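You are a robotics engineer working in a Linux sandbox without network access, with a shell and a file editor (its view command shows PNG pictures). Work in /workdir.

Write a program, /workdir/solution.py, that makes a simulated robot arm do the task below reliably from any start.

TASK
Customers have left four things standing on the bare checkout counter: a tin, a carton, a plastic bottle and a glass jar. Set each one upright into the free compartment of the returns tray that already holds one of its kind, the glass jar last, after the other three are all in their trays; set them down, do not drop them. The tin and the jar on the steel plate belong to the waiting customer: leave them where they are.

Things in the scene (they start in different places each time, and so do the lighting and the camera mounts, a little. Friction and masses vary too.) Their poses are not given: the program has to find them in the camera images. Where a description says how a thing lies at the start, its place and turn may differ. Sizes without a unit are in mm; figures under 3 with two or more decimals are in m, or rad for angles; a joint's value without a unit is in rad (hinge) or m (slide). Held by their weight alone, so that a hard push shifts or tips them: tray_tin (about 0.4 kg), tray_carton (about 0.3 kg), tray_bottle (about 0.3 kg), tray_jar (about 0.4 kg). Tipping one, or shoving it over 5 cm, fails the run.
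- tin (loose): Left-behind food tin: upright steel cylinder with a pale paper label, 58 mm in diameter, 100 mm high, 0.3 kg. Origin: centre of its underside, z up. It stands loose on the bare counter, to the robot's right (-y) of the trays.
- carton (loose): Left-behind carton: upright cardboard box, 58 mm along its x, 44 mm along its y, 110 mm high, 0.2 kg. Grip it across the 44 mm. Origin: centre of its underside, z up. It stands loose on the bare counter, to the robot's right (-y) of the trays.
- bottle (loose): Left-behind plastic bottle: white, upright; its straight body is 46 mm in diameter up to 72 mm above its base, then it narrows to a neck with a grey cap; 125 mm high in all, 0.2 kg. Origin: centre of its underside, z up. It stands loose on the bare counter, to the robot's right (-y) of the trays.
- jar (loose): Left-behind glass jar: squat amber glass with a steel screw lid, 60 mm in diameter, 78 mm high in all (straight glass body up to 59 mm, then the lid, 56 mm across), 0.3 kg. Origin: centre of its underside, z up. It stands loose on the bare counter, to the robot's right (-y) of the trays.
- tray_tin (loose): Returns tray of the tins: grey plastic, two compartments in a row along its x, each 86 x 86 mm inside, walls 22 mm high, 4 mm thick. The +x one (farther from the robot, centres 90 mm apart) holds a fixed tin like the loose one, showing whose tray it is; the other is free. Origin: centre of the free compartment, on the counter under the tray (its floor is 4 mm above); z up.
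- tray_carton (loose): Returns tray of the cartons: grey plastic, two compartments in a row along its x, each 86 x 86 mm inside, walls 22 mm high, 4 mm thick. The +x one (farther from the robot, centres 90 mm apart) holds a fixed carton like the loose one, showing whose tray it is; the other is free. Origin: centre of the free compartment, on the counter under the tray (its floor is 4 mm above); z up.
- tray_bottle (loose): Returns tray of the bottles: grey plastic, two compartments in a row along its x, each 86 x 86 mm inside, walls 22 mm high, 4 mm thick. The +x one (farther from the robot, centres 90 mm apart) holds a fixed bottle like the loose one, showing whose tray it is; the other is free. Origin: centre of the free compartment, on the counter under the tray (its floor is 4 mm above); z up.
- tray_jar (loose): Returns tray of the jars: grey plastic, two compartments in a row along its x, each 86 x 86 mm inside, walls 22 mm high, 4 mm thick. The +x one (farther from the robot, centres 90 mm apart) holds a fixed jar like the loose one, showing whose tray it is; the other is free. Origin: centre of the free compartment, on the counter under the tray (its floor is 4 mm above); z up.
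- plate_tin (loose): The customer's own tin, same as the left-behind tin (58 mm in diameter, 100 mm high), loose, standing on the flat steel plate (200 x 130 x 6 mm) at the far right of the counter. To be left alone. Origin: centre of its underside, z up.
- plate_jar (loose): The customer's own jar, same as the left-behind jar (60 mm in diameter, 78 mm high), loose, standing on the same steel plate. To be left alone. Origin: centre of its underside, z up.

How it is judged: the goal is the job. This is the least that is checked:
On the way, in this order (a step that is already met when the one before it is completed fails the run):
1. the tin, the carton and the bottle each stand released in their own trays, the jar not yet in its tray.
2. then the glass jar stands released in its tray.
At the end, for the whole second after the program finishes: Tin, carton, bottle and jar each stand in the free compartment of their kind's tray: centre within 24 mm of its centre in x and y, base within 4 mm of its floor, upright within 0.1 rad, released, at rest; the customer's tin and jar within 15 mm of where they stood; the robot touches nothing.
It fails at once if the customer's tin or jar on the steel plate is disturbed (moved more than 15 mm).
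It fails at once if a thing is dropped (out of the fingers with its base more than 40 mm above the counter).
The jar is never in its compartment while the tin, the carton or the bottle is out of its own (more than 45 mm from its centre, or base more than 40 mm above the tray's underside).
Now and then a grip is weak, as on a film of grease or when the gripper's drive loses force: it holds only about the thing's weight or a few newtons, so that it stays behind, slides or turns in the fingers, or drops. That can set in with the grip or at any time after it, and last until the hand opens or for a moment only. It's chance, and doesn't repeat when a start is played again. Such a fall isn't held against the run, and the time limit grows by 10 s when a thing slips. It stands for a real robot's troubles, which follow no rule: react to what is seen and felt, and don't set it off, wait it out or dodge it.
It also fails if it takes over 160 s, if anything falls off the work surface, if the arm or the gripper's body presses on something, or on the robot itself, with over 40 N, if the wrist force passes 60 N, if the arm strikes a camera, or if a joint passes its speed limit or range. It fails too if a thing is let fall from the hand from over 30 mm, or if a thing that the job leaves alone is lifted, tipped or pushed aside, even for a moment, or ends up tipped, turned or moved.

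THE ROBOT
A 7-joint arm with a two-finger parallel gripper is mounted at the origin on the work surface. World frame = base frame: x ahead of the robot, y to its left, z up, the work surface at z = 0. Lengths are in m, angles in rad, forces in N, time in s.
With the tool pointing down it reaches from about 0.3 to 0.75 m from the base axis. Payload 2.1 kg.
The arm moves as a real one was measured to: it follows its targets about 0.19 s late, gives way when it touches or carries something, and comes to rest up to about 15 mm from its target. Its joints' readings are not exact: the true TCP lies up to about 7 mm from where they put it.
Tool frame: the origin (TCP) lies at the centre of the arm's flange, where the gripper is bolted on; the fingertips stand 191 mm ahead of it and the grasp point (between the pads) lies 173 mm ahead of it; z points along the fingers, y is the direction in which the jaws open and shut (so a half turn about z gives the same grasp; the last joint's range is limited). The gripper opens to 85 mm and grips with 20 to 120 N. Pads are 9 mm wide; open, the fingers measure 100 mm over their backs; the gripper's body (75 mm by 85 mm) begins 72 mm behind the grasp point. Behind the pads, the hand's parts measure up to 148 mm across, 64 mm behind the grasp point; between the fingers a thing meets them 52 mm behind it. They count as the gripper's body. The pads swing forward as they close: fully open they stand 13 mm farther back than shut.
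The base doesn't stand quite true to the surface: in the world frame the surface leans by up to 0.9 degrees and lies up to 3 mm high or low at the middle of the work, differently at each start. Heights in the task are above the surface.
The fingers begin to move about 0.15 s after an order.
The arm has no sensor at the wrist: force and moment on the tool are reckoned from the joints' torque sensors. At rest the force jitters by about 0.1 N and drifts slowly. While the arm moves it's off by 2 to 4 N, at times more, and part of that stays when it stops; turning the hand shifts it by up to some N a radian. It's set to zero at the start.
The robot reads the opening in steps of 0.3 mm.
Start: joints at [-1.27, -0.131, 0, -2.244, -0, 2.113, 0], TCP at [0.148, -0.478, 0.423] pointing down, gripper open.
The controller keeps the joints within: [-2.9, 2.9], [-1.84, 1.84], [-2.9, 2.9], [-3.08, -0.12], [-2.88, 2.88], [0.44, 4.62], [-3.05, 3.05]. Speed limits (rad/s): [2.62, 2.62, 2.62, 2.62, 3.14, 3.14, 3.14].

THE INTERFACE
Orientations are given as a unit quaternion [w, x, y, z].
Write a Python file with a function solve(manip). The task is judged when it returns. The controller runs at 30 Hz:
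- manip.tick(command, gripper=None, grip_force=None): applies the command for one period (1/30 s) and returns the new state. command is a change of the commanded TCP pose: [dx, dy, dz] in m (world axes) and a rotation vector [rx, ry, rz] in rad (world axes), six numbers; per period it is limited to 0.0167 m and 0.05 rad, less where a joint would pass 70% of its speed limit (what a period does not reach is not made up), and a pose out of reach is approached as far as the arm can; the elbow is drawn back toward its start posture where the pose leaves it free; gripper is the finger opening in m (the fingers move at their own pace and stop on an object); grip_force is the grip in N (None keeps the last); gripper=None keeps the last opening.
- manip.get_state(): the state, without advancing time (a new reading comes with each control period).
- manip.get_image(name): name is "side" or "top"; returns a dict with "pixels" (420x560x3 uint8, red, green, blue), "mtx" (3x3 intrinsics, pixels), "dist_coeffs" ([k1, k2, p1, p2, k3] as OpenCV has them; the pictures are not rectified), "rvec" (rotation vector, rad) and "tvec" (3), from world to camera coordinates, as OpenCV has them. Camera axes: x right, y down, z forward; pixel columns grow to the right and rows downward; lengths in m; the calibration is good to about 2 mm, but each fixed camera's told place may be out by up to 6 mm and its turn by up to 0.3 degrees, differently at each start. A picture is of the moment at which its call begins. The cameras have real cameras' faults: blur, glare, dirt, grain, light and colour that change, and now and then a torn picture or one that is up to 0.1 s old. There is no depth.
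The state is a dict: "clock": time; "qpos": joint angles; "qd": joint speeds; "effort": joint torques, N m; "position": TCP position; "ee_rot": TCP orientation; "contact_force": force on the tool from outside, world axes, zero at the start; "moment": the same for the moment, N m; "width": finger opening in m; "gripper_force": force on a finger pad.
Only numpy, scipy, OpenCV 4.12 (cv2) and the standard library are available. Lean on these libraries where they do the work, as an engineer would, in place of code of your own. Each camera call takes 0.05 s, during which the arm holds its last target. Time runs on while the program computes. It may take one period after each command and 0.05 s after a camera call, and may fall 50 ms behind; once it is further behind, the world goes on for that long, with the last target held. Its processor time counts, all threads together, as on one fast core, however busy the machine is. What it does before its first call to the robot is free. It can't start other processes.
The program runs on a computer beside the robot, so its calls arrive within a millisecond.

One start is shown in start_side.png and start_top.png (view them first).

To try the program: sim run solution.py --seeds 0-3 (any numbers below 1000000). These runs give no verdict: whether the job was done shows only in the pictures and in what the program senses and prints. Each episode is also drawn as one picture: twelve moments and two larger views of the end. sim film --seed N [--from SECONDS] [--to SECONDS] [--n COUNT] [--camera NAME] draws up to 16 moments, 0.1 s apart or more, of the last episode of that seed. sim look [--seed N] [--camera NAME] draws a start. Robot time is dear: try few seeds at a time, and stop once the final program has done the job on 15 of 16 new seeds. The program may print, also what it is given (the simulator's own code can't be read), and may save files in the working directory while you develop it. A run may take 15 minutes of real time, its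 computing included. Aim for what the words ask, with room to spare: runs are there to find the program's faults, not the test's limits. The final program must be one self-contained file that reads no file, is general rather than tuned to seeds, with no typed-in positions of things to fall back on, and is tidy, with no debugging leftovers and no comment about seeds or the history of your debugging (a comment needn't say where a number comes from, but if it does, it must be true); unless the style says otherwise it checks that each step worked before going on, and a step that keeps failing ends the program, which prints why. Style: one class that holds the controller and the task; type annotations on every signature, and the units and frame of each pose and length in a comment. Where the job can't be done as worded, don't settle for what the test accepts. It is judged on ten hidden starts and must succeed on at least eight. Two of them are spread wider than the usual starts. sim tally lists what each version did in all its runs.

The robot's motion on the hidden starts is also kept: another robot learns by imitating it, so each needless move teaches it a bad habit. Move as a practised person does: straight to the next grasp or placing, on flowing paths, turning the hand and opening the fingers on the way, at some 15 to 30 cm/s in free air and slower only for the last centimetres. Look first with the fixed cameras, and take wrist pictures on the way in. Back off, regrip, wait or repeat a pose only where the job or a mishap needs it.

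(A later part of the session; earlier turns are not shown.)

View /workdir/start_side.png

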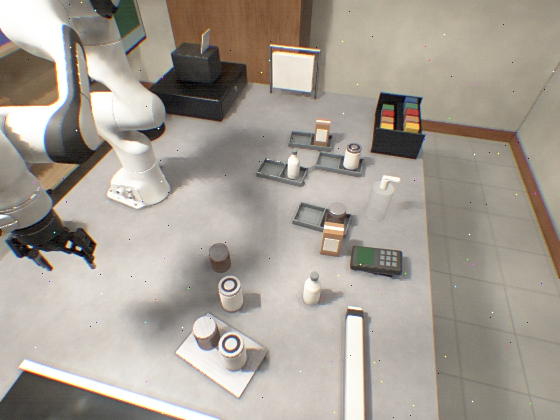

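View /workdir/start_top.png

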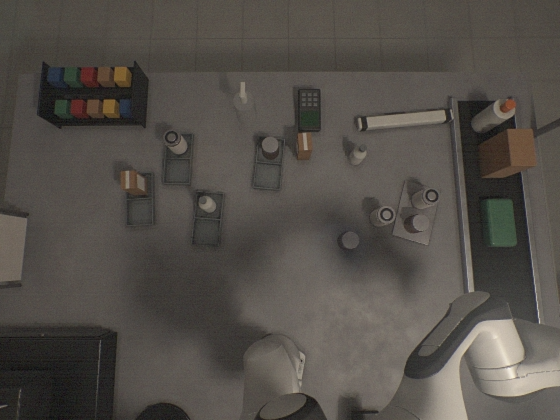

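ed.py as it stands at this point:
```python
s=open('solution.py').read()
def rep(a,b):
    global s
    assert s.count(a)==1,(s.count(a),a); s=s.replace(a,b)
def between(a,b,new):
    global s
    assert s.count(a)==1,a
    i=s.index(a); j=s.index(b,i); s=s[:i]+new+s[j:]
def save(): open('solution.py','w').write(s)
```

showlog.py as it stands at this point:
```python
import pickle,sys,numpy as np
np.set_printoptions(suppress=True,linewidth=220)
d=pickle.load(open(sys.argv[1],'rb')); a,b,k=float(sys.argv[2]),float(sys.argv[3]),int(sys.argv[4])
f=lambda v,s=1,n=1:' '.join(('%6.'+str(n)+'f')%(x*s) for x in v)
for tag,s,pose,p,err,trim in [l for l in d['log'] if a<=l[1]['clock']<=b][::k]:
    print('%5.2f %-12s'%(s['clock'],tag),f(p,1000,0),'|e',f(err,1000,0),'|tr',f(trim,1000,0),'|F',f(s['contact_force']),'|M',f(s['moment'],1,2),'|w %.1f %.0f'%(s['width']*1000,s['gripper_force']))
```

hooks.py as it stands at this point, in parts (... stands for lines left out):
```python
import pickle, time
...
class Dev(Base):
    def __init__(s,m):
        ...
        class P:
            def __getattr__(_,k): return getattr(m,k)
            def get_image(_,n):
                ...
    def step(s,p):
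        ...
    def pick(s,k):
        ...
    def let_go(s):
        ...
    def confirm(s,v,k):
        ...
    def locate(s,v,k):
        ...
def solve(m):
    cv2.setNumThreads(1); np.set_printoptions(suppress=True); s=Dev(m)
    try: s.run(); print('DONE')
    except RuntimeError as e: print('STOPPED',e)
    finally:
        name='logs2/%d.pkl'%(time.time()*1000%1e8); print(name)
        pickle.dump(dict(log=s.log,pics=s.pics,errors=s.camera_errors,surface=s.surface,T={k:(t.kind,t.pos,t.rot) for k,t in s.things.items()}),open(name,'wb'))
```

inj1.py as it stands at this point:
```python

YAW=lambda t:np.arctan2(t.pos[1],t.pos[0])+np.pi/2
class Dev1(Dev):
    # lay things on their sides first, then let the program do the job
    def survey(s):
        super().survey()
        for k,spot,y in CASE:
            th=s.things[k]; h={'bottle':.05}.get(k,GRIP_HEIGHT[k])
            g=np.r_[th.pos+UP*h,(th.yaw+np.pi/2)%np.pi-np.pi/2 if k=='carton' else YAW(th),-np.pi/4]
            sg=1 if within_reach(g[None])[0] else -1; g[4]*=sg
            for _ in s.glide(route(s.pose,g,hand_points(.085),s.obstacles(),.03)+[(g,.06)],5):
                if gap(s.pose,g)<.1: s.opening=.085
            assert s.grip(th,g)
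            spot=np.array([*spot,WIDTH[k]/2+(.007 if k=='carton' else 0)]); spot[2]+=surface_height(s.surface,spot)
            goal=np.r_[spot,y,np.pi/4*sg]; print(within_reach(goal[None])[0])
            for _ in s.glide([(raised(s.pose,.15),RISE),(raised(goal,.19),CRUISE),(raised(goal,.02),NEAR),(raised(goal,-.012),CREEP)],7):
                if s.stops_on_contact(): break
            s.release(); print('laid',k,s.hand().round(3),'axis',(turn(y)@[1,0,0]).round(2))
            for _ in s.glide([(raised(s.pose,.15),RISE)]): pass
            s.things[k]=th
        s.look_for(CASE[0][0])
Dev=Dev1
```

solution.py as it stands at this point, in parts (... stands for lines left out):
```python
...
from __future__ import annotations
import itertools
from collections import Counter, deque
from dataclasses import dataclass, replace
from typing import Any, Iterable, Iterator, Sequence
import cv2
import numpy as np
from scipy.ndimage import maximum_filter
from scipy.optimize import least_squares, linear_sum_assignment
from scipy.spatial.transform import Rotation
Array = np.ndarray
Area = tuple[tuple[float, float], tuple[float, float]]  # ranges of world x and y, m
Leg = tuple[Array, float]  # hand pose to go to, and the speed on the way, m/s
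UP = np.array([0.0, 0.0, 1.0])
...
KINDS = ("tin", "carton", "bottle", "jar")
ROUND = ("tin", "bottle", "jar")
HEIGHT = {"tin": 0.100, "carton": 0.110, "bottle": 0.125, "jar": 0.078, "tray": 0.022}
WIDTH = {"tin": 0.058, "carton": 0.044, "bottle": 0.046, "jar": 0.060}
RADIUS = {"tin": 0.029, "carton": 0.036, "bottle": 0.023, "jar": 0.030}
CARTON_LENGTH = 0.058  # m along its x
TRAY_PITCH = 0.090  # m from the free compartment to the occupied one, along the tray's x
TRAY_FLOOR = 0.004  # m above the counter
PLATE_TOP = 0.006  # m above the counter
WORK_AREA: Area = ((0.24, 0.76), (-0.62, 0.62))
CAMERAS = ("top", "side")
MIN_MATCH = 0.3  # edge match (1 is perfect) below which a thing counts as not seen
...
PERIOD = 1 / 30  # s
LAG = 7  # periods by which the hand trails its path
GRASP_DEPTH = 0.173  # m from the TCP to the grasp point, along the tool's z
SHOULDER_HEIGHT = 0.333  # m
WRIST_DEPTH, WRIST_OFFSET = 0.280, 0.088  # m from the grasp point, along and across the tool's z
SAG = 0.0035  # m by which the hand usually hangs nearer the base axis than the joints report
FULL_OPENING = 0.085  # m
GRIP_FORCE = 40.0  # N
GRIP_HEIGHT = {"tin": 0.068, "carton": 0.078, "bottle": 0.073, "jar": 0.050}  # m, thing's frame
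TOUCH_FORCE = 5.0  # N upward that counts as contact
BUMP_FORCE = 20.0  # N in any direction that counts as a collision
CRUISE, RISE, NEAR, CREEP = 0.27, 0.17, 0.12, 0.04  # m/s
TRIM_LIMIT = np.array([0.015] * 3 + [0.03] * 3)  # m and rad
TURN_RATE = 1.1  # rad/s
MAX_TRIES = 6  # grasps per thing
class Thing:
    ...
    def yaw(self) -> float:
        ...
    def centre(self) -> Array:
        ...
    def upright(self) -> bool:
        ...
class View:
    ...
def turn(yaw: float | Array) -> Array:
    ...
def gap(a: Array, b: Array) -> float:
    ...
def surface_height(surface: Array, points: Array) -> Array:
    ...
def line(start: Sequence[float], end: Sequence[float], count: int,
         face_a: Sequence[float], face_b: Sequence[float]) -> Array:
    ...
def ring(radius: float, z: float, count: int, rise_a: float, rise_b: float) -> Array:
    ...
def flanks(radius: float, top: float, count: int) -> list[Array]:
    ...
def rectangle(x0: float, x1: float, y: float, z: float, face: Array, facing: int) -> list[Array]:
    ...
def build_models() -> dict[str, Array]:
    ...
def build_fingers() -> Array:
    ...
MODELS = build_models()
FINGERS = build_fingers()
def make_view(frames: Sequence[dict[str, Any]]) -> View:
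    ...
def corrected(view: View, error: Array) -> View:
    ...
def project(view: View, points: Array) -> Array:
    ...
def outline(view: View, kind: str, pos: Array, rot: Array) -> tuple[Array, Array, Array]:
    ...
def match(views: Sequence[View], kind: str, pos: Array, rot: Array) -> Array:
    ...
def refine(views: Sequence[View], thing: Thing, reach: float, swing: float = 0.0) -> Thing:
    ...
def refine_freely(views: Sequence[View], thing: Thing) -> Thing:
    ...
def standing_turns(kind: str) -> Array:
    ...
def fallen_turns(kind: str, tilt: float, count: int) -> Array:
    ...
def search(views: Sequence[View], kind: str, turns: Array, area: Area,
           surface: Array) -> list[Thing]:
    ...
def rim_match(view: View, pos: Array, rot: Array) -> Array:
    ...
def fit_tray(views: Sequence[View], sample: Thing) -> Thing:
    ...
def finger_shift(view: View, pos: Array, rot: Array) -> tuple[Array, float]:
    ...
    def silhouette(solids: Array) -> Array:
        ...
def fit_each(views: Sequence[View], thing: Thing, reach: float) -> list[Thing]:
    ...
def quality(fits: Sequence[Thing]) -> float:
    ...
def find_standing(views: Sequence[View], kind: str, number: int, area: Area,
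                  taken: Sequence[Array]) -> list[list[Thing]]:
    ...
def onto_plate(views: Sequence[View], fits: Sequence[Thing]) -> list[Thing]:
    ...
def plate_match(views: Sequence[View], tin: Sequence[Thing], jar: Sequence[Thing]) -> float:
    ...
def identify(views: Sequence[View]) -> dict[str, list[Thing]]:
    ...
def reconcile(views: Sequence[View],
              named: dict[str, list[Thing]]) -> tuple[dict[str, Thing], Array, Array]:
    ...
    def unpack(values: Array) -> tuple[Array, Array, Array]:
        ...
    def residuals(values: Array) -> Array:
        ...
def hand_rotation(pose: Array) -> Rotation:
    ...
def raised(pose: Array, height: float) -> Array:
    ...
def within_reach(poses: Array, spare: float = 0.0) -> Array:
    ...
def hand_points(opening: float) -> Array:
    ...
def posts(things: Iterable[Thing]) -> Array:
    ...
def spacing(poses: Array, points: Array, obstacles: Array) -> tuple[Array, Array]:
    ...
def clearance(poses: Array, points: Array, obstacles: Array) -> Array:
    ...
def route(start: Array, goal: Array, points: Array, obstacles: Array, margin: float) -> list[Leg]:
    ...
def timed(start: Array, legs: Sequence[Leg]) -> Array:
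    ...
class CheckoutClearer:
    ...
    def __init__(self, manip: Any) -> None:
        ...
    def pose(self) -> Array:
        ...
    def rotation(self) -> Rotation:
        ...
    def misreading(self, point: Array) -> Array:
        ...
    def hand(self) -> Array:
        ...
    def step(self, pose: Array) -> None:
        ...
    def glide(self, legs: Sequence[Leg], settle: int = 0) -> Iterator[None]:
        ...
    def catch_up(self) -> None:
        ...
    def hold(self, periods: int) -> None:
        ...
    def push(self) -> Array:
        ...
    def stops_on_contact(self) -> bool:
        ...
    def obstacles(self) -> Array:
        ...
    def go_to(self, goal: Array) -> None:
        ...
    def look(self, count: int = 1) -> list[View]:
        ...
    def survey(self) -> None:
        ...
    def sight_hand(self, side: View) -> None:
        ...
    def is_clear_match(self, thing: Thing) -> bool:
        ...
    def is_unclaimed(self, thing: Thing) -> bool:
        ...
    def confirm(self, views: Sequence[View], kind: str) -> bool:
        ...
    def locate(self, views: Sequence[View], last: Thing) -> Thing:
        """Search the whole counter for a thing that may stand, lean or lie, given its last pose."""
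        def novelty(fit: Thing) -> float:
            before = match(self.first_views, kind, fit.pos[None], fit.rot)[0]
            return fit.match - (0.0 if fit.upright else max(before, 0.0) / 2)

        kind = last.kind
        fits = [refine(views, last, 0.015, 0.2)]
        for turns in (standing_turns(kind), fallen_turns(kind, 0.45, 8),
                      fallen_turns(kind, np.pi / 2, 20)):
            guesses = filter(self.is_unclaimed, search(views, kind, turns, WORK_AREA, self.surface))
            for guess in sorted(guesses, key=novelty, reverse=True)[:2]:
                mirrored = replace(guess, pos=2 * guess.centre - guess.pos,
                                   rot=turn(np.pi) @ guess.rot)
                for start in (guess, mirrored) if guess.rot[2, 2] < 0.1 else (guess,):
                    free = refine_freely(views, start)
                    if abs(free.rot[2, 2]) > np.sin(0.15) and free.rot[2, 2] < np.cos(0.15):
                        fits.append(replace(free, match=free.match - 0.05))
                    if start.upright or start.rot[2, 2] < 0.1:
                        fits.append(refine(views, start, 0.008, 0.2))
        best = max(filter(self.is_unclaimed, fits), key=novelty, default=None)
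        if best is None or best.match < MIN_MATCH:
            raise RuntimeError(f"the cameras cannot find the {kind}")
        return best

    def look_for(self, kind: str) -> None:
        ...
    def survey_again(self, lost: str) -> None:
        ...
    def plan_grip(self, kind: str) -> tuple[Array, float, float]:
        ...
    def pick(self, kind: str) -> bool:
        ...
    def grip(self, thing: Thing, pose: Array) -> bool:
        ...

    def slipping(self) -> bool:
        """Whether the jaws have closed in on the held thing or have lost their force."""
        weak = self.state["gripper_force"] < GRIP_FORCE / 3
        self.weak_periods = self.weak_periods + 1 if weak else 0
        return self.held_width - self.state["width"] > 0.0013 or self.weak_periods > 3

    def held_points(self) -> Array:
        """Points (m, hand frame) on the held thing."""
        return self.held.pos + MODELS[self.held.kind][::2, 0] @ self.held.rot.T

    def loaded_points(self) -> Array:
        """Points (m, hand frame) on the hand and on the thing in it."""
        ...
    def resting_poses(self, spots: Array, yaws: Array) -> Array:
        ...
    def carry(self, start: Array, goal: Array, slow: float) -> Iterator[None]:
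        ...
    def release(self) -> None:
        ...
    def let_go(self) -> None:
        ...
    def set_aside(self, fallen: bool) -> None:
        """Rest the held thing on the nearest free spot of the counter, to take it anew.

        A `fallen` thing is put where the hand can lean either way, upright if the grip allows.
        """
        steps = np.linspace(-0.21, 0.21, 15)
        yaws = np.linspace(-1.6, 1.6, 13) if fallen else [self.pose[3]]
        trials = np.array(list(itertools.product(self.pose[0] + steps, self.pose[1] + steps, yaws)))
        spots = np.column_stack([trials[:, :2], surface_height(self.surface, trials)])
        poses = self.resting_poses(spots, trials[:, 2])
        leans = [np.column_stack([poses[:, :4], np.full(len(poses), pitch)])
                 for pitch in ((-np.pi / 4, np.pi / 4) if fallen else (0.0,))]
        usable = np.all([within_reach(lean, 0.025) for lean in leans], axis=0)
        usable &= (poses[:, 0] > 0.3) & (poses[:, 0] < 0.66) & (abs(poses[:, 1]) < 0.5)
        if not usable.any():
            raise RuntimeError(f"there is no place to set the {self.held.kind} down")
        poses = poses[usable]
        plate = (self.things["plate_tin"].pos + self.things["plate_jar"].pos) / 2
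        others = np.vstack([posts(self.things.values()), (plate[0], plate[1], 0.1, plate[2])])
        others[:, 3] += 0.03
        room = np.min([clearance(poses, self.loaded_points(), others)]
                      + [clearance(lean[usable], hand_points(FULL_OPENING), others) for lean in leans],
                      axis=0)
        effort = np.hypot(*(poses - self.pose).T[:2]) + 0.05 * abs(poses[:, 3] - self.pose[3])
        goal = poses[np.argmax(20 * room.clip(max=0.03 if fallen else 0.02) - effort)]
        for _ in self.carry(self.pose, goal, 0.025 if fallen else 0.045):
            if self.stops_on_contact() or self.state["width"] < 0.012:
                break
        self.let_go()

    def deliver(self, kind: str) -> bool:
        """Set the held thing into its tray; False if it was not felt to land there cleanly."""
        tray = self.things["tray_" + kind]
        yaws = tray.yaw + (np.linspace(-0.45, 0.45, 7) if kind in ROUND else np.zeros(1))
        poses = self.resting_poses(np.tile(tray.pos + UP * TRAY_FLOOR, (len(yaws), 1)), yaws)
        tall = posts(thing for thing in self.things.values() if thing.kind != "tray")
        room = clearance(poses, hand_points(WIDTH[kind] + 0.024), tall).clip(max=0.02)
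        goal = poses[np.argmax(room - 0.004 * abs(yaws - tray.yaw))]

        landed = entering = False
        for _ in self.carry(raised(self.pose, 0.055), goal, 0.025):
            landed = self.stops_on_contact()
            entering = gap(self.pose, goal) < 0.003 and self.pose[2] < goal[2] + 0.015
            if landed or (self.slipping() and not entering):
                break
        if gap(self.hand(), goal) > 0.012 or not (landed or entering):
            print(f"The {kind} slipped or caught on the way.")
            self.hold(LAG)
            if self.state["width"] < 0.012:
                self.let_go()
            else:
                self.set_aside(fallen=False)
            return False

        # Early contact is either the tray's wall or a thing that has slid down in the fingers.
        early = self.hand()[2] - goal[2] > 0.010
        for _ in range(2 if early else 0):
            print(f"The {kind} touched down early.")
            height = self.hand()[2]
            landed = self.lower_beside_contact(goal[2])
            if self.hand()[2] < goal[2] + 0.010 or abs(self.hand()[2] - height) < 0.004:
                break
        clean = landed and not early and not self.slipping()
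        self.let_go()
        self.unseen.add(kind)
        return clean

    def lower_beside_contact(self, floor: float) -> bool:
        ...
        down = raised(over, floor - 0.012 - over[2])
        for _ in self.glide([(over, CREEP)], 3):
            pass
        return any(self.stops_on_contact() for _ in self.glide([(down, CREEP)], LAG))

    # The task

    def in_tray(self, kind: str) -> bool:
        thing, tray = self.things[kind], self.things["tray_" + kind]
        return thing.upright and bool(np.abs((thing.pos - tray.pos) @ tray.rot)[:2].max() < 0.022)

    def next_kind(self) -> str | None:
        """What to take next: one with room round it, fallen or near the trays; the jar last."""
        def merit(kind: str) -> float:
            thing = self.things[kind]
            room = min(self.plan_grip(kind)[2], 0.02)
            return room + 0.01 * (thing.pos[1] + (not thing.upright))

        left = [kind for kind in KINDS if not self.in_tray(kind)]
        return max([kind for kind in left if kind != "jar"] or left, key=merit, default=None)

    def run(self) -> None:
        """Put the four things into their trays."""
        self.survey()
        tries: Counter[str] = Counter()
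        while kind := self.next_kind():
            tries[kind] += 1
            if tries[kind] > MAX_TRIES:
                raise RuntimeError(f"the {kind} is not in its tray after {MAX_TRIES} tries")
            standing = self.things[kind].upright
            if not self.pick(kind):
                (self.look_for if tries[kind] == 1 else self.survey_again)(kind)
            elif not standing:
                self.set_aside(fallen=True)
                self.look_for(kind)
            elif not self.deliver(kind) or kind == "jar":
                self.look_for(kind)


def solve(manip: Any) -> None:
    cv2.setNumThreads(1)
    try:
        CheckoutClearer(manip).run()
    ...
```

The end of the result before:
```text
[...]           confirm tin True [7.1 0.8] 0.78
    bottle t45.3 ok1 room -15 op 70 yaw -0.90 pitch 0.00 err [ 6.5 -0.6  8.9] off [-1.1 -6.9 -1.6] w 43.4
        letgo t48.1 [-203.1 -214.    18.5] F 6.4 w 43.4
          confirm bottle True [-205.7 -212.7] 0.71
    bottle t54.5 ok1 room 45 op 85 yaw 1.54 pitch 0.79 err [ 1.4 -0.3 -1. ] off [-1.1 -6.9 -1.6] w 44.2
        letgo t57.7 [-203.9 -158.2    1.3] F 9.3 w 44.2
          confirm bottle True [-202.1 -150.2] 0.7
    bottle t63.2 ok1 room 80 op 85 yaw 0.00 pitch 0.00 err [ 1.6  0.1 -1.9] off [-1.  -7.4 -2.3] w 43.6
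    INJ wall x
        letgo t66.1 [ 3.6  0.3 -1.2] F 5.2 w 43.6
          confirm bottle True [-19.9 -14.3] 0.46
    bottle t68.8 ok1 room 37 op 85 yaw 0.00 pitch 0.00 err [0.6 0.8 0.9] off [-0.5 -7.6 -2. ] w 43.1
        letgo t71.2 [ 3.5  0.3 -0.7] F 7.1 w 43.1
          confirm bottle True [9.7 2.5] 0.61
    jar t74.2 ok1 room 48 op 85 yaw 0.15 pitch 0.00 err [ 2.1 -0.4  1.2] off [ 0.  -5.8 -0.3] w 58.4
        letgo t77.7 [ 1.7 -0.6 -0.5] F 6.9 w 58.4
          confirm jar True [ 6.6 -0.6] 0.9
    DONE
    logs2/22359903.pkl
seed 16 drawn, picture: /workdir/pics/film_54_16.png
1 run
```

```bash
cd /workdir; sim film --seed 7 --from 8 --to 27 --n 6 --camera top; sim film --seed 7 --from 23 --to 26 --n 4
```

```text
picture: /workdir/pics/part_3_7.png
picture: /workdir/pics/part_4_7.png
```

View /workdir/pics/part_3_7.png

View /workdir/pics/part_4_7.png

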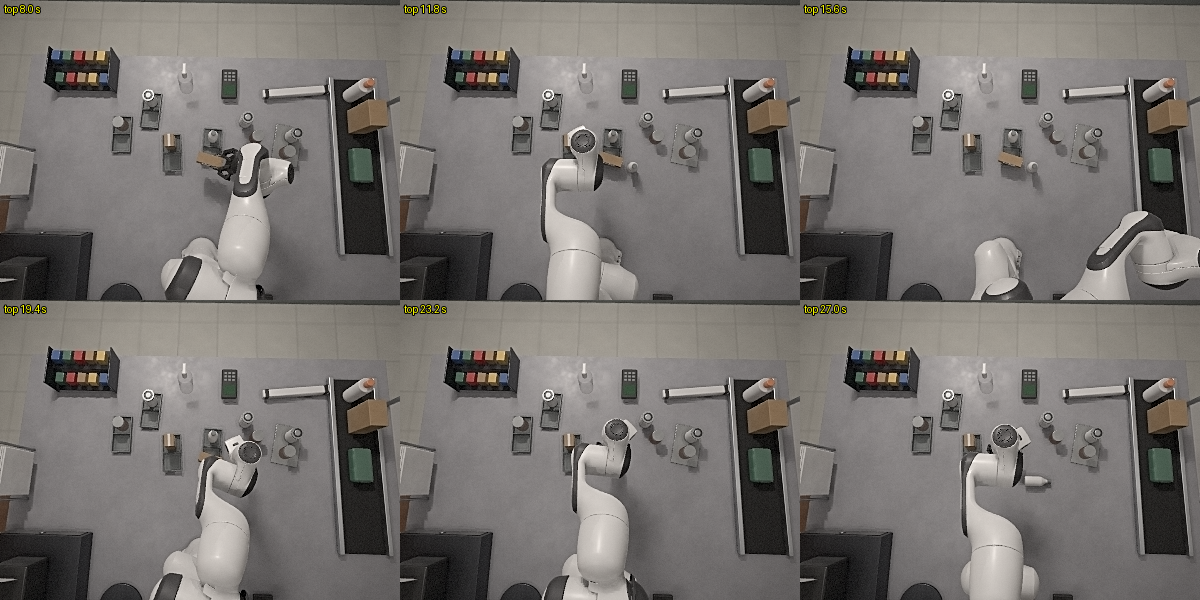

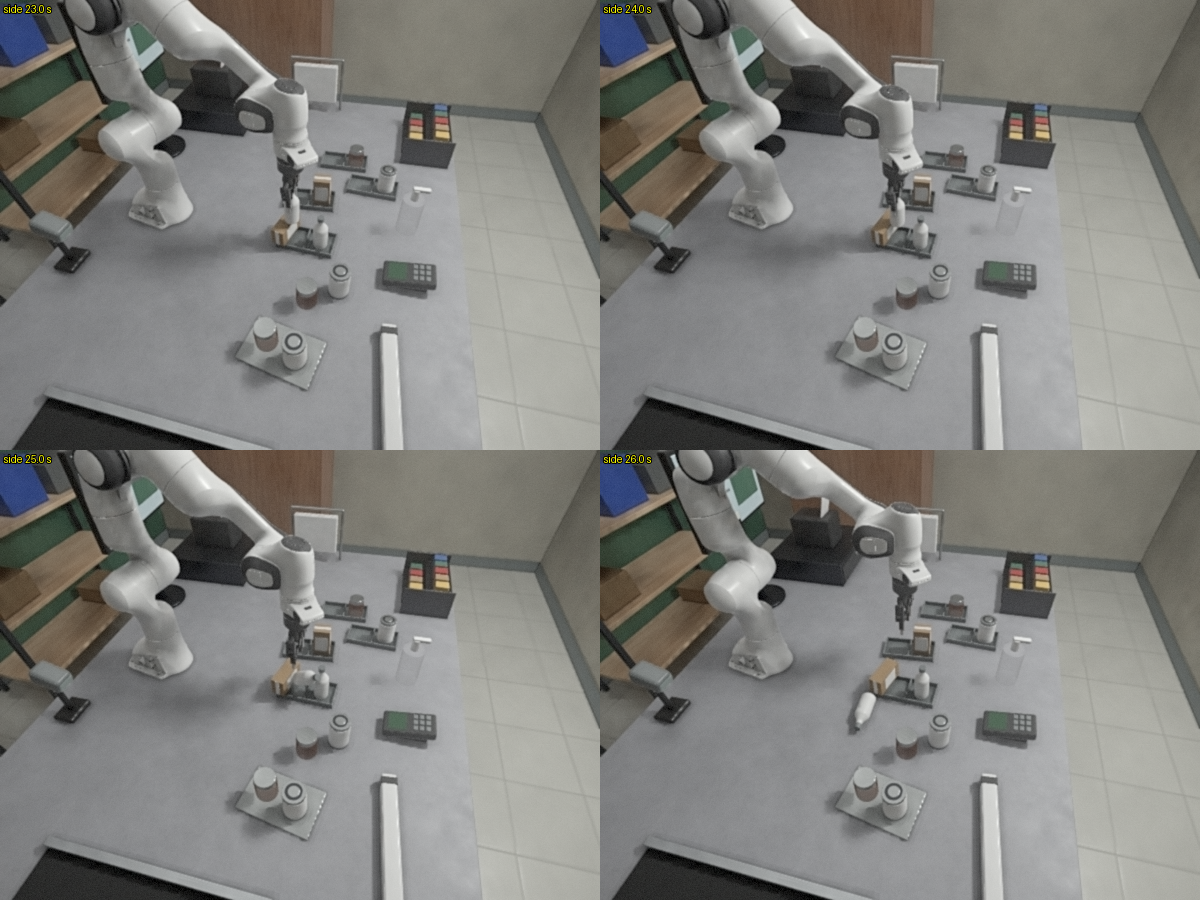

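```bash
cd /workdir; python3 - <<'E'
from ed import *
between("                mirrored = replace","        best = max(filter",'''                starts = [guess]
                if guess.rot[2, 2] < 0.1:  # it may lie the other way round, or on a tray's walls
                    starts.append(Thing(kind, 2 * guess.centre - guess.pos, turn(np.pi) @ guess.rot))
                for start in starts:
                    if start.upright or start.rot[2, 2] < 0.1:
                        fits.append(refine(views, start, 0.008, 0.2))
                    for lift in (0.0, HEIGHT["tray"]):
                        free = refine_freely(views, replace(start, pos=start.pos + UP * lift))
                        if free.rot[2, 2] < np.cos(0.15):
                            fits.append(replace(free, match=free.match - 0.05))
''')
rep("it may lie the other way round, or on a tray's walls","it may lie the other way round")
rep("""            if self.stops_on_contact() or self.state["width"] < 0.012:
                break
        self.let_go()
""","""            if self.stops_on_contact() or self.is_empty():
                break
        if not (self.is_empty() or self.is_near_rest(goal)):
            raise RuntimeError(f"the {self.held.kind} ran into something and cannot be set down")
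        self.let_go()
""")
rep("    def held_points(",'''    def is_empty(self) -> bool:
        """Whether the jaws have closed on nothing."""
        return bool(self.state["width"] < 0.012)

    def is_near_rest(self, goal: Array) -> bool:
        """Whether the hand is over a hand pose, no higher than a thing can slide in the fingers."""
        return gap(self.hand(), goal) < 0.012 and bool(self.hand()[2] - goal[2] < 0.05)

    def held_points(''')
between("        if gap(self.hand(), goal) > 0.012 or","        # Early contact",'''        if not ((landed or entering) and self.is_near_rest(goal)):
            print(f"The {kind} {'ran into something' if landed else 'slipped'} on the way.")
            for _ in self.glide([(raised(self.pose, 0.03 if landed else 0.0), NEAR)]):
                pass
            if self.is_empty():
                self.let_go()
            else:
                self.set_aside(fallen=False)
            return False

''')
rep("""bool(np.abs((thing.pos - tray.pos) @ tray.rot)[:2].max() < 0.022)""","""bool(off_centre < 0.051 - WIDTH[kind] / 2)""")
rep('''    def in_tray(self, kind: str) -> bool:
        thing, tray = self.things[kind], self.things["tray_" + kind]
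''','''    def in_tray(self, kind: str) -> bool:
        """Whether a thing stands between the walls of its compartment, as far as can be seen."""
        thing, tray = self.things[kind], self.things["tray_" + kind]
        off_centre = np.abs((thing.pos - tray.pos) @ tray.rot)[:2].max()
''')
between("    def next_kind","    def run(",'''    def next_kind(self) -> str | None:
        """What to take next: one with room round it and a free tray, fallen or near the trays.

        The jar comes last, unless it has to be moved out of another thing's way.
        """
        def merit(kind: str) -> float:
            thing = self.things[kind]
            room = min(self.plan_grip(kind)[2], 0.02)
            blocked = any(gap(self.things[other].centre, self.things["tray_" + kind].pos) < 0.085
                          for other in left if other != kind)
            return room + 0.01 * (thing.pos[1] + (not thing.upright)) - blocked

        left = [kind for kind in KINDS if not self.in_tray(kind)]
        return max([kind for kind in left if kind != "jar"] or left, key=merit, default=None)

''')
rep('''near the trays.

        The jar comes last, unless it has to be moved out of another thing's way.
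        """''','''near the trays.

        The jar comes last.
        """''')
rep("""< 0.085
                          for other in left if other != kind)""","""< 0.085
                          for other in left if other != kind and other != "jar")""")
between("            standing = self.things[kind].upright","def solve",'''            standing = self.things[kind].upright
            recover = self.look_for if tries[kind] == 1 else self.survey_again
            if not self.pick(kind):
                recover(kind)
            elif not standing:
                self.set_aside(fallen=True)
                self.look_for(kind)
            elif not self.deliver(kind):
                recover(kind)
            elif kind == "jar":
                self.look_for(kind)


''')
save()
h=open('hooks.py').read().replace("pics=s.pics,","pics=s.pics[:30],"); open('hooks.py','w').write(h)
E
(cat solution.py hooks.py; echo "CASE=[('carton',(.42,-.05),1.3)]"; cat inj1.py | sed 's/sg=1 if within_reach(g\[None\])\[0\] else -1/sg=-1/') > dev.py; sim run dev.py --seeds 7; cat solution.py hooks.py > dev.py; sim run dev.py --seeds 17-24 | grep -v "confirm.*True"
```

```text
seed 7: ran (71.08 s, 2.19 s of it while the program computed)
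  peaks (forces smoothed over 0.04 s; joint_speed as a share of its limit): {'wrist_N': 16.04, 'joint_speed': 0.5}
  printed:
    True
    laid carton [ 0.43  -0.051  0.059] axis [0.27 0.96 0.  ]
          confirm carton False [ -82.3 -482.2] 0.81
          confirm tin True [  -4.4 -482.3] 0.76
          confirm bottle True [ -58.2 -102.9] 0.62
          confirm jar True [  41.1 -665.5] 0.74
          locate carton [ 0.432 -0.033  0.051] [0.28 0.96 0.05] 0.73
    carton t20.5 ok1 room 13 op 85 yaw 1.29 pitch 0.76 err [ 4.2 -1.2 -0.3] off [-3.7 -3.7 -2.6] w 43.1
        letgo t23.6 [-106.5 -162.4   -4.9] F 5.3 w 43.1
          confirm carton True [-103.8 -161.9] 0.67
    carton t30.4 ok1 room 38 op 85 yaw -1.53 pitch 0.00 err [ 0.2  2.2 -2.9] off [-3.6 -4.2 -3.2] w 43.1
        letgo t34.8 [ 0.9 -0.  -0.4] F 7.0 w 43.1
          confirm carton True [1.3 0.9] 0.7
    bottle t38.4 ok1 room 31 op 85 yaw 0.00 pitch 0.00 err [ 1.7 -0.9 -0. ] off [-3.1 -4.1 -3.2] w 43.9
        letgo t41.0 [ 3.4  0.1 -1.2] F 6.9 w 43.9
          confirm bottle True [ 6.6 -0.4] 0.74
    tin t44.3 ok1 room 38 op 85 yaw 0.00 pitch 0.00 err [ 2.5 -0.1  1.6] off [-3.  -4.5 -3.4] w 56.7
        letgo t48.3 [ 1.2 -0.6 -0.6] F 5.1 w 56.7
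          confirm tin True [ 2.6 -0.6] 0.87
    jar t52.5 ok1 room 61 op 85 yaw 0.00 pitch 0.00 err [ 2.6 -0.4  2. ] off [-2.1 -4.5 -3.7] w 58.1
    The jar slipped on the way.
        letgo t53.8 [  44.  -667.2    2.1] F 1.4 w 8.6
          confirm jar False [  44.  -667.2] 0.0
          confirm tin True [ 2.6 -1. ] 0.88
          confirm carton True [1.7 0.4] 0.72
          confirm bottle True [ 3.4 -1.7] 0.77
          locate jar [ 0.509 -0.255  0.037] [0. 0. 1.] 0.66
    jar t63.0 ok1 room 43 op 85 yaw 0.00 pitch 0.00 err [ 1.1 -0.6  2. ] off [-2.5 -4.9 -3.6] w 58.1
        letgo t67.8 [ 3.2 -1.7  0.4] F 5.3 w 58.1
          confirm jar True [ 4.5 -2.2] 0.83
    DONE
    logs2/22695978.pkl
seed 7 drawn, picture: /workdir/pics/film_55_7.png
1 run
seed 17: ran (37.89 s, 0.24 s of it while the program computed)
  peaks (forces smoothed over 0.04 s; joint_speed as a share of its limit): {'wrist_N': 11.2, 'joint_speed': 0.36}
  printed:
    bottle t4.9 ok1 room 46 op 85 yaw 0.00 pitch 0.00 err [ 2.8 -1.9 -0.4] off [-2.  -1.3 -1. ] w 44.2
        letgo t7.9 [ 1.9  1.6 -2.9] F 7.4 w 44.2
    tin t11.6 ok1 room 32 op 85 yaw 0.00 pitch 0.00 err [ 3.2 -0.7  1.8] off [-2.9 -2.7  0.1] w 57.0
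        letgo t16.4 [ 2.7  0.3 -1.7] F 6.0 w 57.0
    carton t21.6 ok1 room 57 op 85 yaw 0.37 pitch 0.00 err [ 3.5 -0.8  1. ] off [-3.4 -2.5  0.3] w 43.1
        letgo t26.4 [ 1.1 -0.6  3.9] F 6.4 w 42.8
    jar t31.0 ok1 room 195 op 85 yaw -0.15 pitch 0.00 err [ 1.2 -0.4  0.6] off [-4.1 -2.9  1.2] w 58.1
        letgo t34.8 [2.  0.6 0.6] F 7.2 w 58.1
    DONE
    logs2/22830252.pkl
seed 18: ran (34.91 s, 0.33 s of it while the program computed)
  peaks (forces smoothed over 0.04 s; joint_speed as a share of its limit): {'wrist_N': 11.46, 'joint_speed': 0.39}
  printed:
    bottle t4.9 ok1 room 28 op 85 yaw 0.45 pitch 0.00 err [ 3.1 -2.4 -0.6] off [ 1.8 -0.4 -0.5] w 44.2
        letgo t8.8 [ 3.  -1.3 -2.4] F 5.7 w 44.2
    tin t12.8 ok1 room 55 op 85 yaw -0.15 pitch 0.00 err [2.3 0.2 0.8] off [ 1.5 -1.2 -0.7] w 57.0
        letgo t15.6 [ 1.7 -0.2  2.1] F 7.5 w 56.7
    carton t19.0 ok1 room 129 op 85 yaw -0.63 pitch 0.00 err [ 1.2 -1.1 -0. ] off [ 1.7 -0.4 -0.9] w 43.1
        letgo t24.3 [ 2.3 -0.4 -1.7] F 5.3 w 43.1
    jar t28.6 ok1 room 50 op 85 yaw -0.15 pitch 0.00 err [1.6 0.1 0. ] off [ 0.4 -1.  -1.4] w 58.4
        letgo t31.7 [0.8 0.8 0.3] F 5.7 w 58.4
    DONE
    logs2/22823997.pkl
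seed 19: ran (38.31 s, 0.26 s of it while the program computed)
  peaks (forces smoothed over 0.04 s; joint_speed as a share of its limit): {'wrist_N': 12.4, 'joint_speed': 0.4}
  printed:
    bottle t5.0 ok1 room 26 op 85 yaw 1.35 pitch 0.00 err [ 3.  -0.8 -0.8] off [ 2.7 -0.7 -1.5] w 43.6
        letgo t10.0 [ 3.2 -1.2 -0.4] F 6.5 w 43.6
    carton t15.0 ok1 room 100 op 85 yaw 0.27 pitch 0.00 err [ 1.6 -1.  -1.7] off [ 4.  -0.  -1.7] w 43.1
        letgo t19.2 [ 1.6 -0.8  2.3] F 5.8 w 43.1
    tin t24.4 ok1 room 42 op 85 yaw -0.15 pitch 0.00 err [2.8 0.  0.6] off [ 4.4  0.  -1.9] w 57.0
        letgo t28.4 [ 2.5 -0.  -1.6] F 8.8 w 57.0
    jar t31.3 ok1 room 40 op 85 yaw 0.00 pitch 0.00 err [2.7 0.1 1.3] off [ 3.2 -0.4 -4.5] w 58.1
        letgo t35.0 [ 1.3 -0.4 -0.3] F 5.8 w 58.1
    DONE
    logs2/22822870.pkl
seed 20: ran (35.38 s, 0.2 s of it while the program computed)
  peaks (forces smoothed over 0.04 s; joint_speed as a share of its limit): {'wrist_N': 13.17, 'joint_speed': 0.29}
  printed:
    bottle t4.6 ok1 room 29 op 85 yaw -0.15 pitch 0.00 err [ 3.3 -2.4 -1. ] off [ 0.  -3.5 -2.9] w 43.9
        letgo t8.3 [ 2.1  0.5 -3.2] F 6.3 w 43.9
    tin t12.5 ok1 room 63 op 85 yaw 0.00 pitch 0.00 err [4.3 0.2 2.2] off [ 1.6 -4.4 -3. ] w 57.0
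        letgo t17.5 [ 3.6 -1.3 -3. ] F 5.1 w 57.0
    carton t22.5 ok1 room 69 op 85 yaw 0.00 pitch 0.00 err [ 1.8 -1.2  0.2] off [ 1.  -5.4 -1.9] w 43.1
        letgo t26.1 [ 2.3  0.8 -1.4] F 5.1 w 43.1
    jar t29.3 ok1 room 62 op 85 yaw 0.00 pitch 0.00 err [1.6 0.  0.6] off [ 0.7 -5.7 -2.2] w 58.4
        letgo t32.2 [ 1.4  0.4 -1.1] F 6.5 w 58.4
    DONE
    logs2/22821290.pkl
seed 21: ran (39.19 s, 0.21 s of it while the program computed)
  peaks (forces smoothed over 0.04 s; joint_speed as a share of its limit): {'wrist_N': 11.66, 'joint_speed': 0.39}
  printed:
    carton t4.7 ok1 room 72 op 85 yaw -0.04 pitch 0.00 err [ 2.2 -1.7 -0.9] off [-0.5 -0.2 -0.1] w 43.1
        letgo t9.4 [ 2.4 -1.7  0.4] F 6.2 w 43.1
    bottle t14.5 ok1 room 37 op 85 yaw 0.00 pitch 0.00 err [2.7 0.2 0.3] off [-0.1 -0.4 -0.7] w 44.2
        letgo t18.2 [ 3.4  1.3 -2.4] F 7.7 w 44.2
    tin t22.6 ok1 room 47 op 85 yaw -0.15 pitch 0.00 err [ 4.5 -0.7  1.6] off [-0.1 -1.9 -0.9] w 57.0
        letgo t27.6 [ 2.5 -0.4 -2. ] F 5.4 w 57.0
    jar t32.4 ok1 room 60 op 85 yaw 0.00 pitch 0.00 err [2.6 0.7 3.8] off [-0.9 -2.3 -1.5] w 58.1
        letgo t36.1 [ 1.5  0.2 -1. ] F 5.7 w 58.1
    DONE
    logs2/22957463.pkl
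seed 22: ran (34.6 s, 0.32 s of it while the program computed)
  peaks (forces smoothed over 0.04 s; joint_speed as a share of its limit): {'wrist_N': 11.62, 'joint_speed': 0.36}
  printed:
    tin t4.3 ok1 room 30 op 85 yaw -0.30 pitch 0.00 err [ 1.4 -1.4  0.4] off [-2.9 -3.1 -1.7] w 57.0
        letgo t7.7 [ 1.3  0.6 -4. ] F 5.3 w 57.0
    carton t11.6 ok1 room 78 op 85 yaw -0.27 pitch 0.00 err [ 3.1 -0.3  1. ] off [-1.9 -3.4 -1.7] w 43.1
        letgo t14.7 [ 0.7  0.7 -2.1] F 6.5 w 43.1
    bottle t18.4 ok1 room 27 op 85 yaw -0.30 pitch 0.00 err [2.4 0.3 1.3] off [-2.6 -4.5 -1.1] w 43.9
        letgo t22.9 [ 2.3  0.5 -4.2] F 5.4 w 43.6
    jar t26.8 ok1 room 49 op 85 yaw 0.00 pitch 0.00 err [ 2.  -0.2  1.3] off [-2.9 -5.  -1.2] w 58.1
        letgo t31.4 [ 3.  -1.5 -1.7] F 6.2 w 58.1
    DONE
    logs2/22950784.pkl
seed 23: ran (47.48 s, 1.09 s of it while the program computed)
  peaks (forces smoothed over 0.04 s; joint_speed as a share of its limit): {'wrist_N': 11.56, 'joint_speed': 0.46}
  printed:
    bottle t4.8 ok1 room 25 op 85 yaw 0.60 pitch 0.00 err [ 4.9 -2.1 -0.4] off [-3.2 -5.3 -4.2] w 43.9
        letgo t7.6 [ 1.5 -0.7 -2.8] F 7.2 w 43.9
    tin t10.7 ok1 room 74 op 85 yaw -0.15 pitch 0.00 err [1.2 0.8 0.9] off [-4.6 -7.3 -3. ] w 57.0
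        letgo t14.7 [ 2.8 -1.9 -1.7] F 5.2 w 57.0
    carton t19.5 ok1 room 103 op 85 yaw -1.03 pitch 0.00 err [ 1.5 -1.  -0.7] off [-4.6 -7.3 -3. ] w 43.1
        letgo t24.8 [ 3.3 -1.4 -4.9] F 6.0 w 43.1
    jar t29.8 ok1 room 92 op 85 yaw 0.00 pitch 0.00 err [2.5 1.6 2. ] off [-4.8 -8.4 -3.8] w 58.4
    The jar slipped on the way.
        letgo t31.0 [ 175.2 -362.3   43.5] F 2.0 w 0.0
          confirm jar False [ 175.2 -362.3] 0.0
          locate jar [ 0.589 -0.234  0.04 ] [0. 0. 1.] 0.86
    jar t40.6 ok1 room 95 op 85 yaw 0.00 pitch 0.00 err [ 1.6 -0.6  2.1] off [ -6.2 -10.4  -4.7] w 58.1
        letgo t44.4 [ 2.6  0.3 -3.8] F 6.3 w 57.8
    DONE
    logs2/23013295.pkl
seed 24: ran (37.48 s, 0.2 s of it while the program computed)
  peaks (forces smoothed over 0.04 s; joint_speed as a share of its limit): {'wrist_N': 11.66, 'joint_speed': 0.4}
  printed:
    carton t4.5 ok1 room 39 op 85 yaw 0.27 pitch 0.00 err [ 1.3 -1.8  0.1] off [-3.4 -2.1 -1.1] w 43.1
        letgo t7.9 [ 0.7 -0.1 -1.6] F 6.9 w 43.1
    bottle t11.9 ok1 room 37 op 85 yaw 0.00 pitch 0.00 err [ 2.8 -0.3  0.3] off [-2.8 -2.7 -1.8] w 43.9
        letgo t16.3 [3.2 0.7 0.8] F 10.1 w 43.9
    tin t20.9 ok1 room 61 op 85 yaw 0.00 pitch 0.00 err [ 2.9 -0.1  1.7] off [-1.6 -2.6 -1.7] w 57.0
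        letgo t26.4 [ 2.8 -1.2  3. ] F 7.9 w 57.0
    jar t30.6 ok1 room 27 op 85 yaw 0.00 pitch 0.00 err [ 1.6 -0.2  1.7] off [-2.1 -2.1 -0.1] w 58.4
        letgo t34.4 [1.1 0.4 1.9] F 8.0 w 58.4
    DONE
    logs2/22953217.pkl
seed 17 drawn, picture: /workdir/pics/film_63_17.png
seed 18 drawn, picture: /workdir/pics/film_63_18.png
seed 19 drawn, picture: /workdir/pics/film_63_19.png
seed 20 drawn, picture: /workdir/pics/film_63_20.png
seed 21 drawn, picture: /workdir/pics/film_63_21.png
seed 22 drawn, picture: /workdir/pics/film_63_22.png
seed 23 drawn, picture: /workdir/pics/film_63_23.png
seed 24 drawn, picture: /workdir/pics/film_63_24.png
8 run
```

```bash
cd /workdir; python3 showlog.py logs2/23013295.pkl 29.7 31.1 2 | cut -c1-42,128-; python3 showlog.py logs2/22695978.pkl 52.4 53.9 2 | cut -c1-42,128-; cat > t7.py <<'E'
import pickle,numpy as np,cv2,glob
ims=[]
for f in sorted(glob.glob('logs2/2[23]*.pkl'))[-8:]:
    try: d=pickle.load(open(f,'rb'))
    except: continue
    im=np.full((520,900,3),255,np.uint8); xy=lambda p:(int(450-p[1]*800),int(650-p[0]*800)-20); yz=lambda p:(int(450-p[1]*800),int(770-p[2]*800))
    im=np.full((780,900,3),255,np.uint8)
    for k,(kind,p,r) in d['T'].items(): cv2.circle(im,xy(p),35 if kind=='tray' else 22,(150,150,150),1)
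    for l in d['log']:
        c=(0,0,255) if 'carry' in l[0] else (255,100,0); cv2.circle(im,xy(l[3]),1,c,-1); cv2.circle(im,yz(l[3]),1,c,-1)
    ims.append(im)
cv2.imwrite('/tmp/z.png',np.vstack([np.hstack(ims[:2]),np.hstack(ims[2:4])]))
E
python3 t7.py
```

View /tmp/z.png

```text
29.73 jar pick        632   -230     51 |e  7 |F   -3.1    3.4   -0.2 |M   0.06  -0.06   0.55 |w 64.2 0
29.79 jar pick        634   -230     53 |e  7 |F   -3.0    4.0   -0.8 |M  -0.30  -0.06   0.65 |w 58.4 46
29.86 jar carry       634   -230     53 |e  7 |F   -4.1    4.2   -2.7 |M  -0.12  -0.03   0.73 |w 58.4 46
29.93 jar carry       634   -230     52 |e  7 |F   -4.7    4.4    0.1 |M  -0.17  -0.02   0.87 |w 58.4 46
29.99 jar carry       634   -230     52 |e  8 |F   -5.2    4.7    1.9 |M  -0.05  -0.13   0.99 |w 58.4 46
30.06 jar carry       634   -230     52 |e  8 |F   -5.8    4.6    0.6 |M  -0.03  -0.06   1.02 |w 59.2 22
30.12 jar carry       634   -230     52 |e  8 |F   -5.4    4.5   -0.4 |M  -0.03  -0.10   0.98 |w 59.2 19
30.19 jar carry       634   -231     52 |e  8 |F   -5.4    4.3   -2.0 |M  -0.09  -0.07   0.98 |w 59.2 19
30.26 jar carry       634   -231     54 |e  7 |F   -4.5    4.3   -3.4 |M  -0.26  -0.04   0.82 |w 59.2 17
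30.32 jar carry       636   -232     58 |e  7 |F   -3.5    4.4   -2.0 |M  -0.12  -0.24   0.78 |w 59.2 7
30.39 jar carry       639   -233     65 |e  6 |F   -2.8    3.5   -1.0 |M  -0.15  -0.10   0.63 |w 49.2 0
30.46 jar carry       639   -233     74 |e  5 |F   -3.2    4.9    0.2 |M  -0.03  -0.03   0.65 |w 33.4 0
30.52 jar carry       638   -233     84 |e  4 |F   -3.3    3.5    0.1 |M  -0.11   0.01   0.60 |w 17.2 0
30.59 jar carry       637   -233     92 |e  3 |F   -4.7    4.2    0.9 |M  -0.08  -0.03   0.85 |w 1.7 0
30.66 jar carry       636   -233     98 |e  1 |F   -3.7    3.6    0.2 |M  -0.21   0.01   0.65 |w 0.0 0
30.73 jar carry       636   -233    100 |e  0 |F   -3.8    3.5    2.4 |M   0.18  -0.03   0.70 |w 0.0 0
30.79 jar carry       635   -233    100 |e -1 |F   -3.6    2.9    1.7 |M   0.14  -0.10   0.74 |w 0.0 0
30.86 jar open        634   -232     99 |e -2 |F   -4.7    4.4    0.9 |M   0.04  -0.05   0.86 |w 0.0 0
30.93 jar open        632   -231     97 |e -3 |F   -3.6    4.4    1.3 |M   0.18  -0.03   0.65 |w 0.0 0
30.99 jar open        630   -231     95 |e -4 |F   -3.7    3.2    0.7 |M   0.11  -0.02   0.65 |w 5.8 0
31.06 jar open        630   -230     94 |e -4 |F   -3.3    3.5    0.6 |M   0.10  -0.01   0.59 |w 15.8 0
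52.41 jar pick        555   -254     49 |e  5 |F   -3.3    0.2    0.6 |M   0.07   0.40   0.17 |w 69.2 0
52.48 jar pick        555   -254     49 |e  5 |F   -6.3    2.7   21.5 |M   0.97   1.25   0.10 |w 59.2 17
52.54 jar carry       556   -255     50 |e  5 |F   -1.7   -0.7   -2.2 |M  -0.19   0.29   0.11 |w 58.1 46
52.61 jar carry       556   -255     49 |e  6 |F   -3.5    0.6    2.8 |M  -0.05   0.82   0.15 |w 58.1 47
52.67 jar carry       556   -254     49 |e  6 |F   -3.0    1.0    1.8 |M   0.08   0.52   0.19 |w 58.1 47
52.74 jar carry       556   -254     49 |e  7 |F   -1.9    0.8   -2.1 |M  -0.03   0.36   0.17 |w 59.5 10
52.81 jar carry       556   -254     49 |e  7 |F   -2.6    0.8   -1.4 |M  -0.02   0.48   0.17 |w 59.8 6
52.88 jar carry       556   -254     49 |e  8 |F   -2.4    0.9   -2.7 |M  -0.01   0.45   0.15 |w 59.8 6
52.94 jar carry       556   -254     50 |e  8 |F   -2.8    0.9   -2.0 |M   0.10   0.50   0.15 |w 59.8 6
53.01 jar carry       557   -254     52 |e  9 |F   -2.3    0.5   -1.1 |M   0.09   0.39   0.12 |w 59.8 5
53.08 jar carry       558   -254     54 |e  9 |F   -2.5    1.6   -1.0 |M   0.24   0.40   0.17 |w 59.8 5
53.14 jar carry       560   -254     57 |e  9 |F   -2.5    1.9   -0.5 |M   0.29   0.37   0.19 |w 59.8 4
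53.21 jar carry       561   -255     59 |e  9 |F   -2.3    1.6   -0.4 |M   0.24   0.31   0.19 |w 59.5 4
53.27 jar carry       561   -255     62 |e  9 |F   -2.1    0.8    0.1 |M   0.12   0.13   0.18 |w 58.7 5
53.34 jar carry       562   -255     63 |e  9 |F   -3.1    1.8    0.6 |M   0.22   0.38   0.23 |w 48.4 0
53.41 jar carry       560   -255     64 |e  8 |F   -2.6    1.7    0.2 |M   0.21   0.40   0.21 |w 32.8 0
53.48 jar carry       559   -256     64 |e  8 |F   -2.9    0.9    0.8 |M   0.16   0.38   0.18 |w 16.7 0
53.54 jar open        558   -256     64 |e  7 |F   -1.8    1.2    0.6 |M   0.19   0.24   0.14 |w 1.4 0
53.61 jar open        557   -256     65 |e  6 |F   -2.4    0.5    0.4 |M   0.10   0.31   0.13 |w 0.0 0
53.67 jar open        556   -256     67 |e  5 |F   -3.4    0.5    0.4 |M   0.09   0.44   0.18 |w 1.4 0
53.74 jar open        556   -256     69 |e  4 |F   -3.5    0.2    0.3 |M   0.05   0.47   0.16 |w 10.8 0
53.81 jar open        556   -256     71 |e  3 |F   -2.8    1.6    0.1 |M   0.19   0.38   0.20 |w 20.8 0
53.88 jar open        556   -255     72 |e  2 |F   -2.9    0.9    1.2 |M   0.15   0.35   0.17 |w 30.9 0
```

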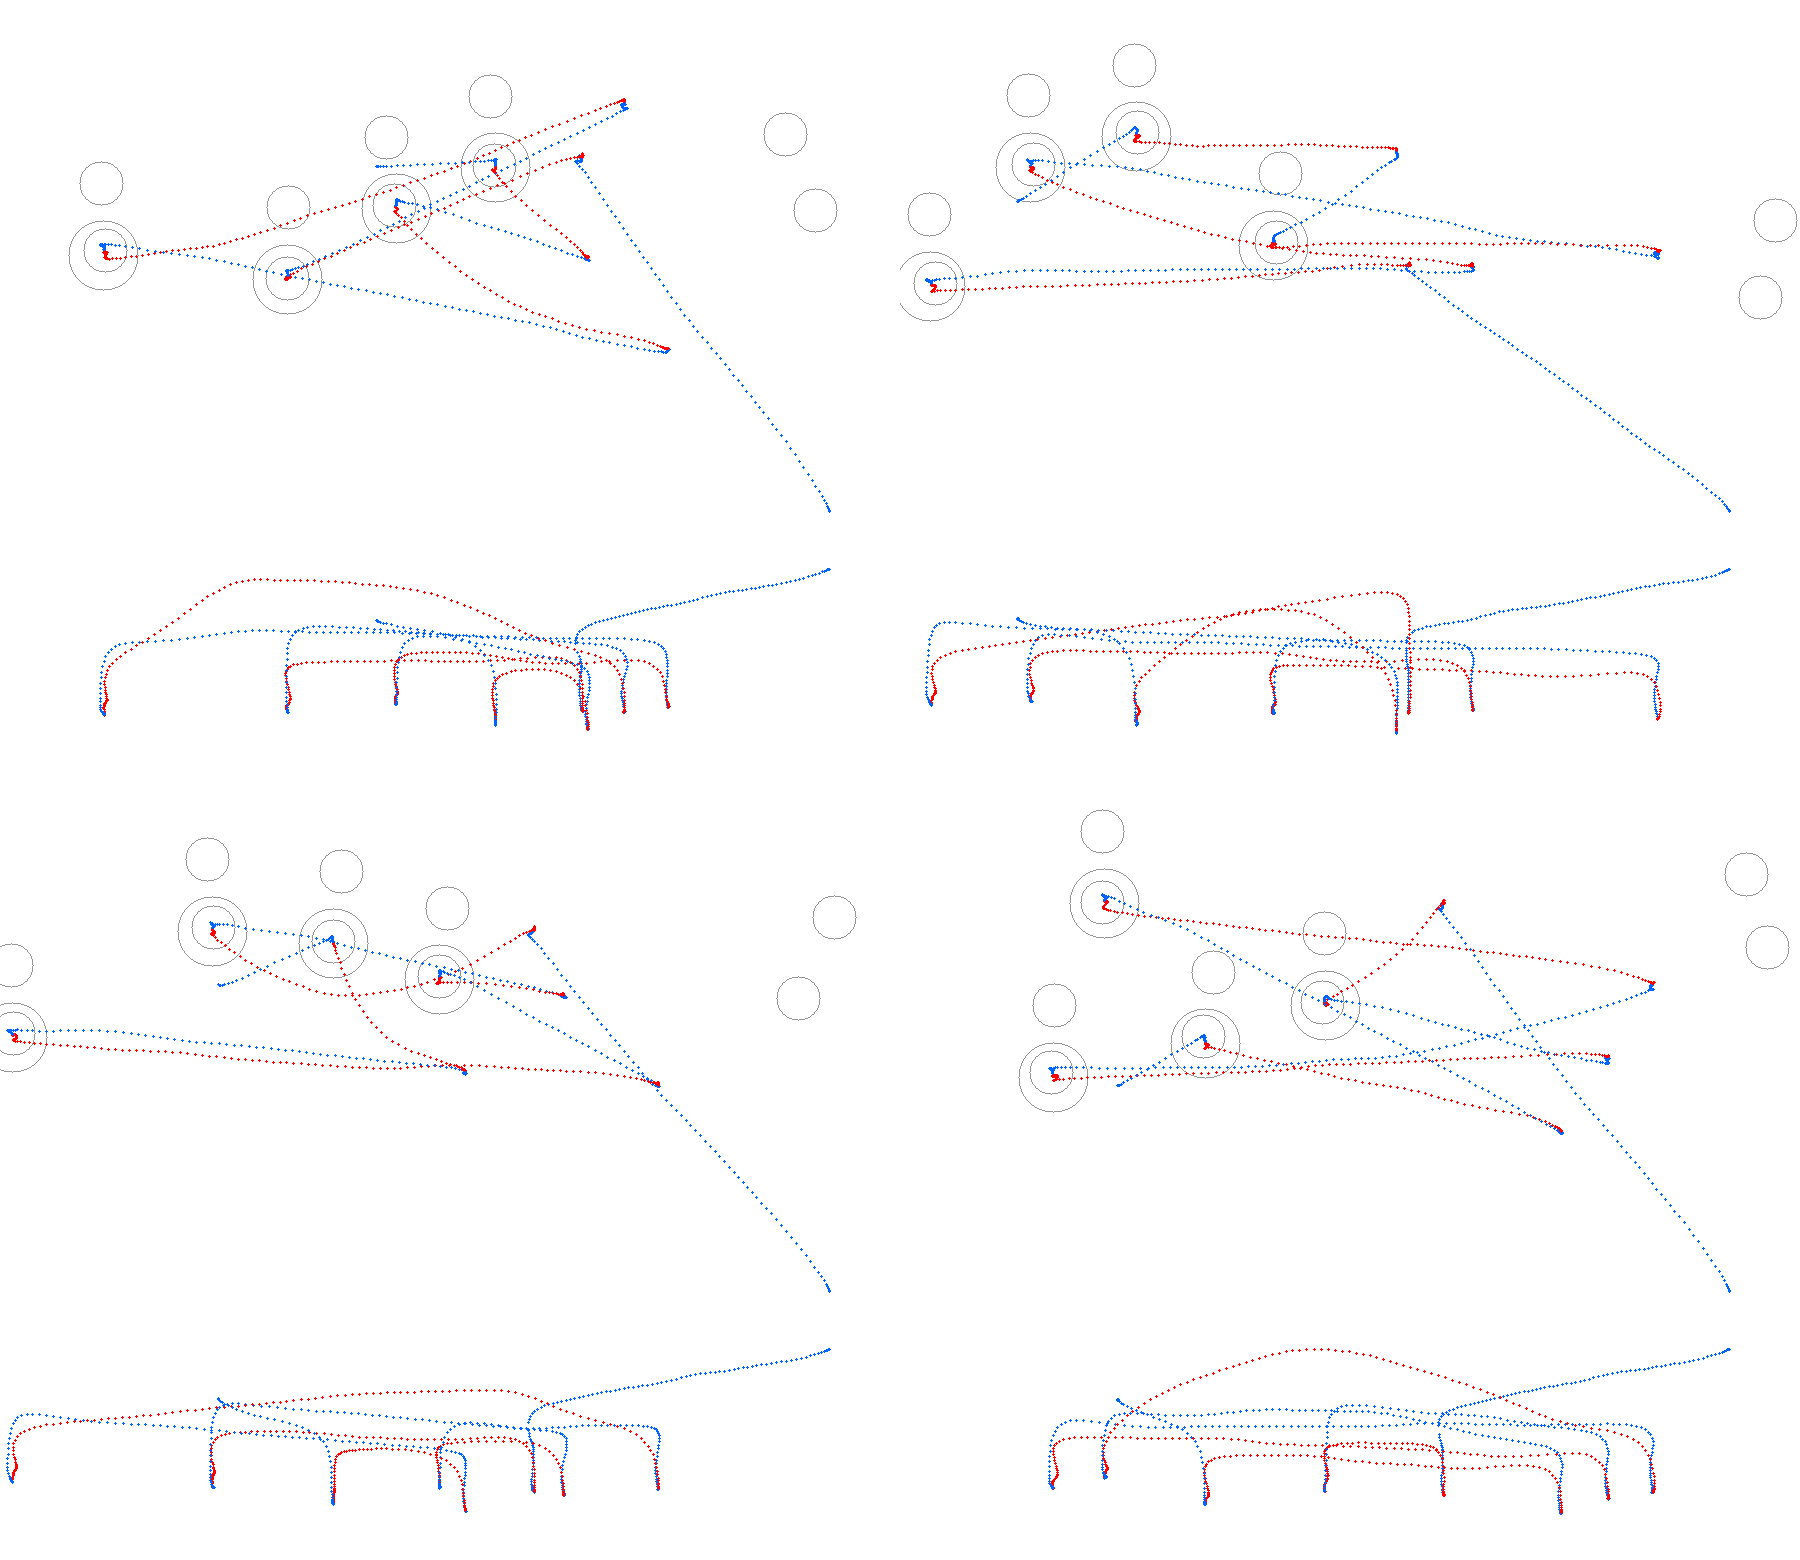

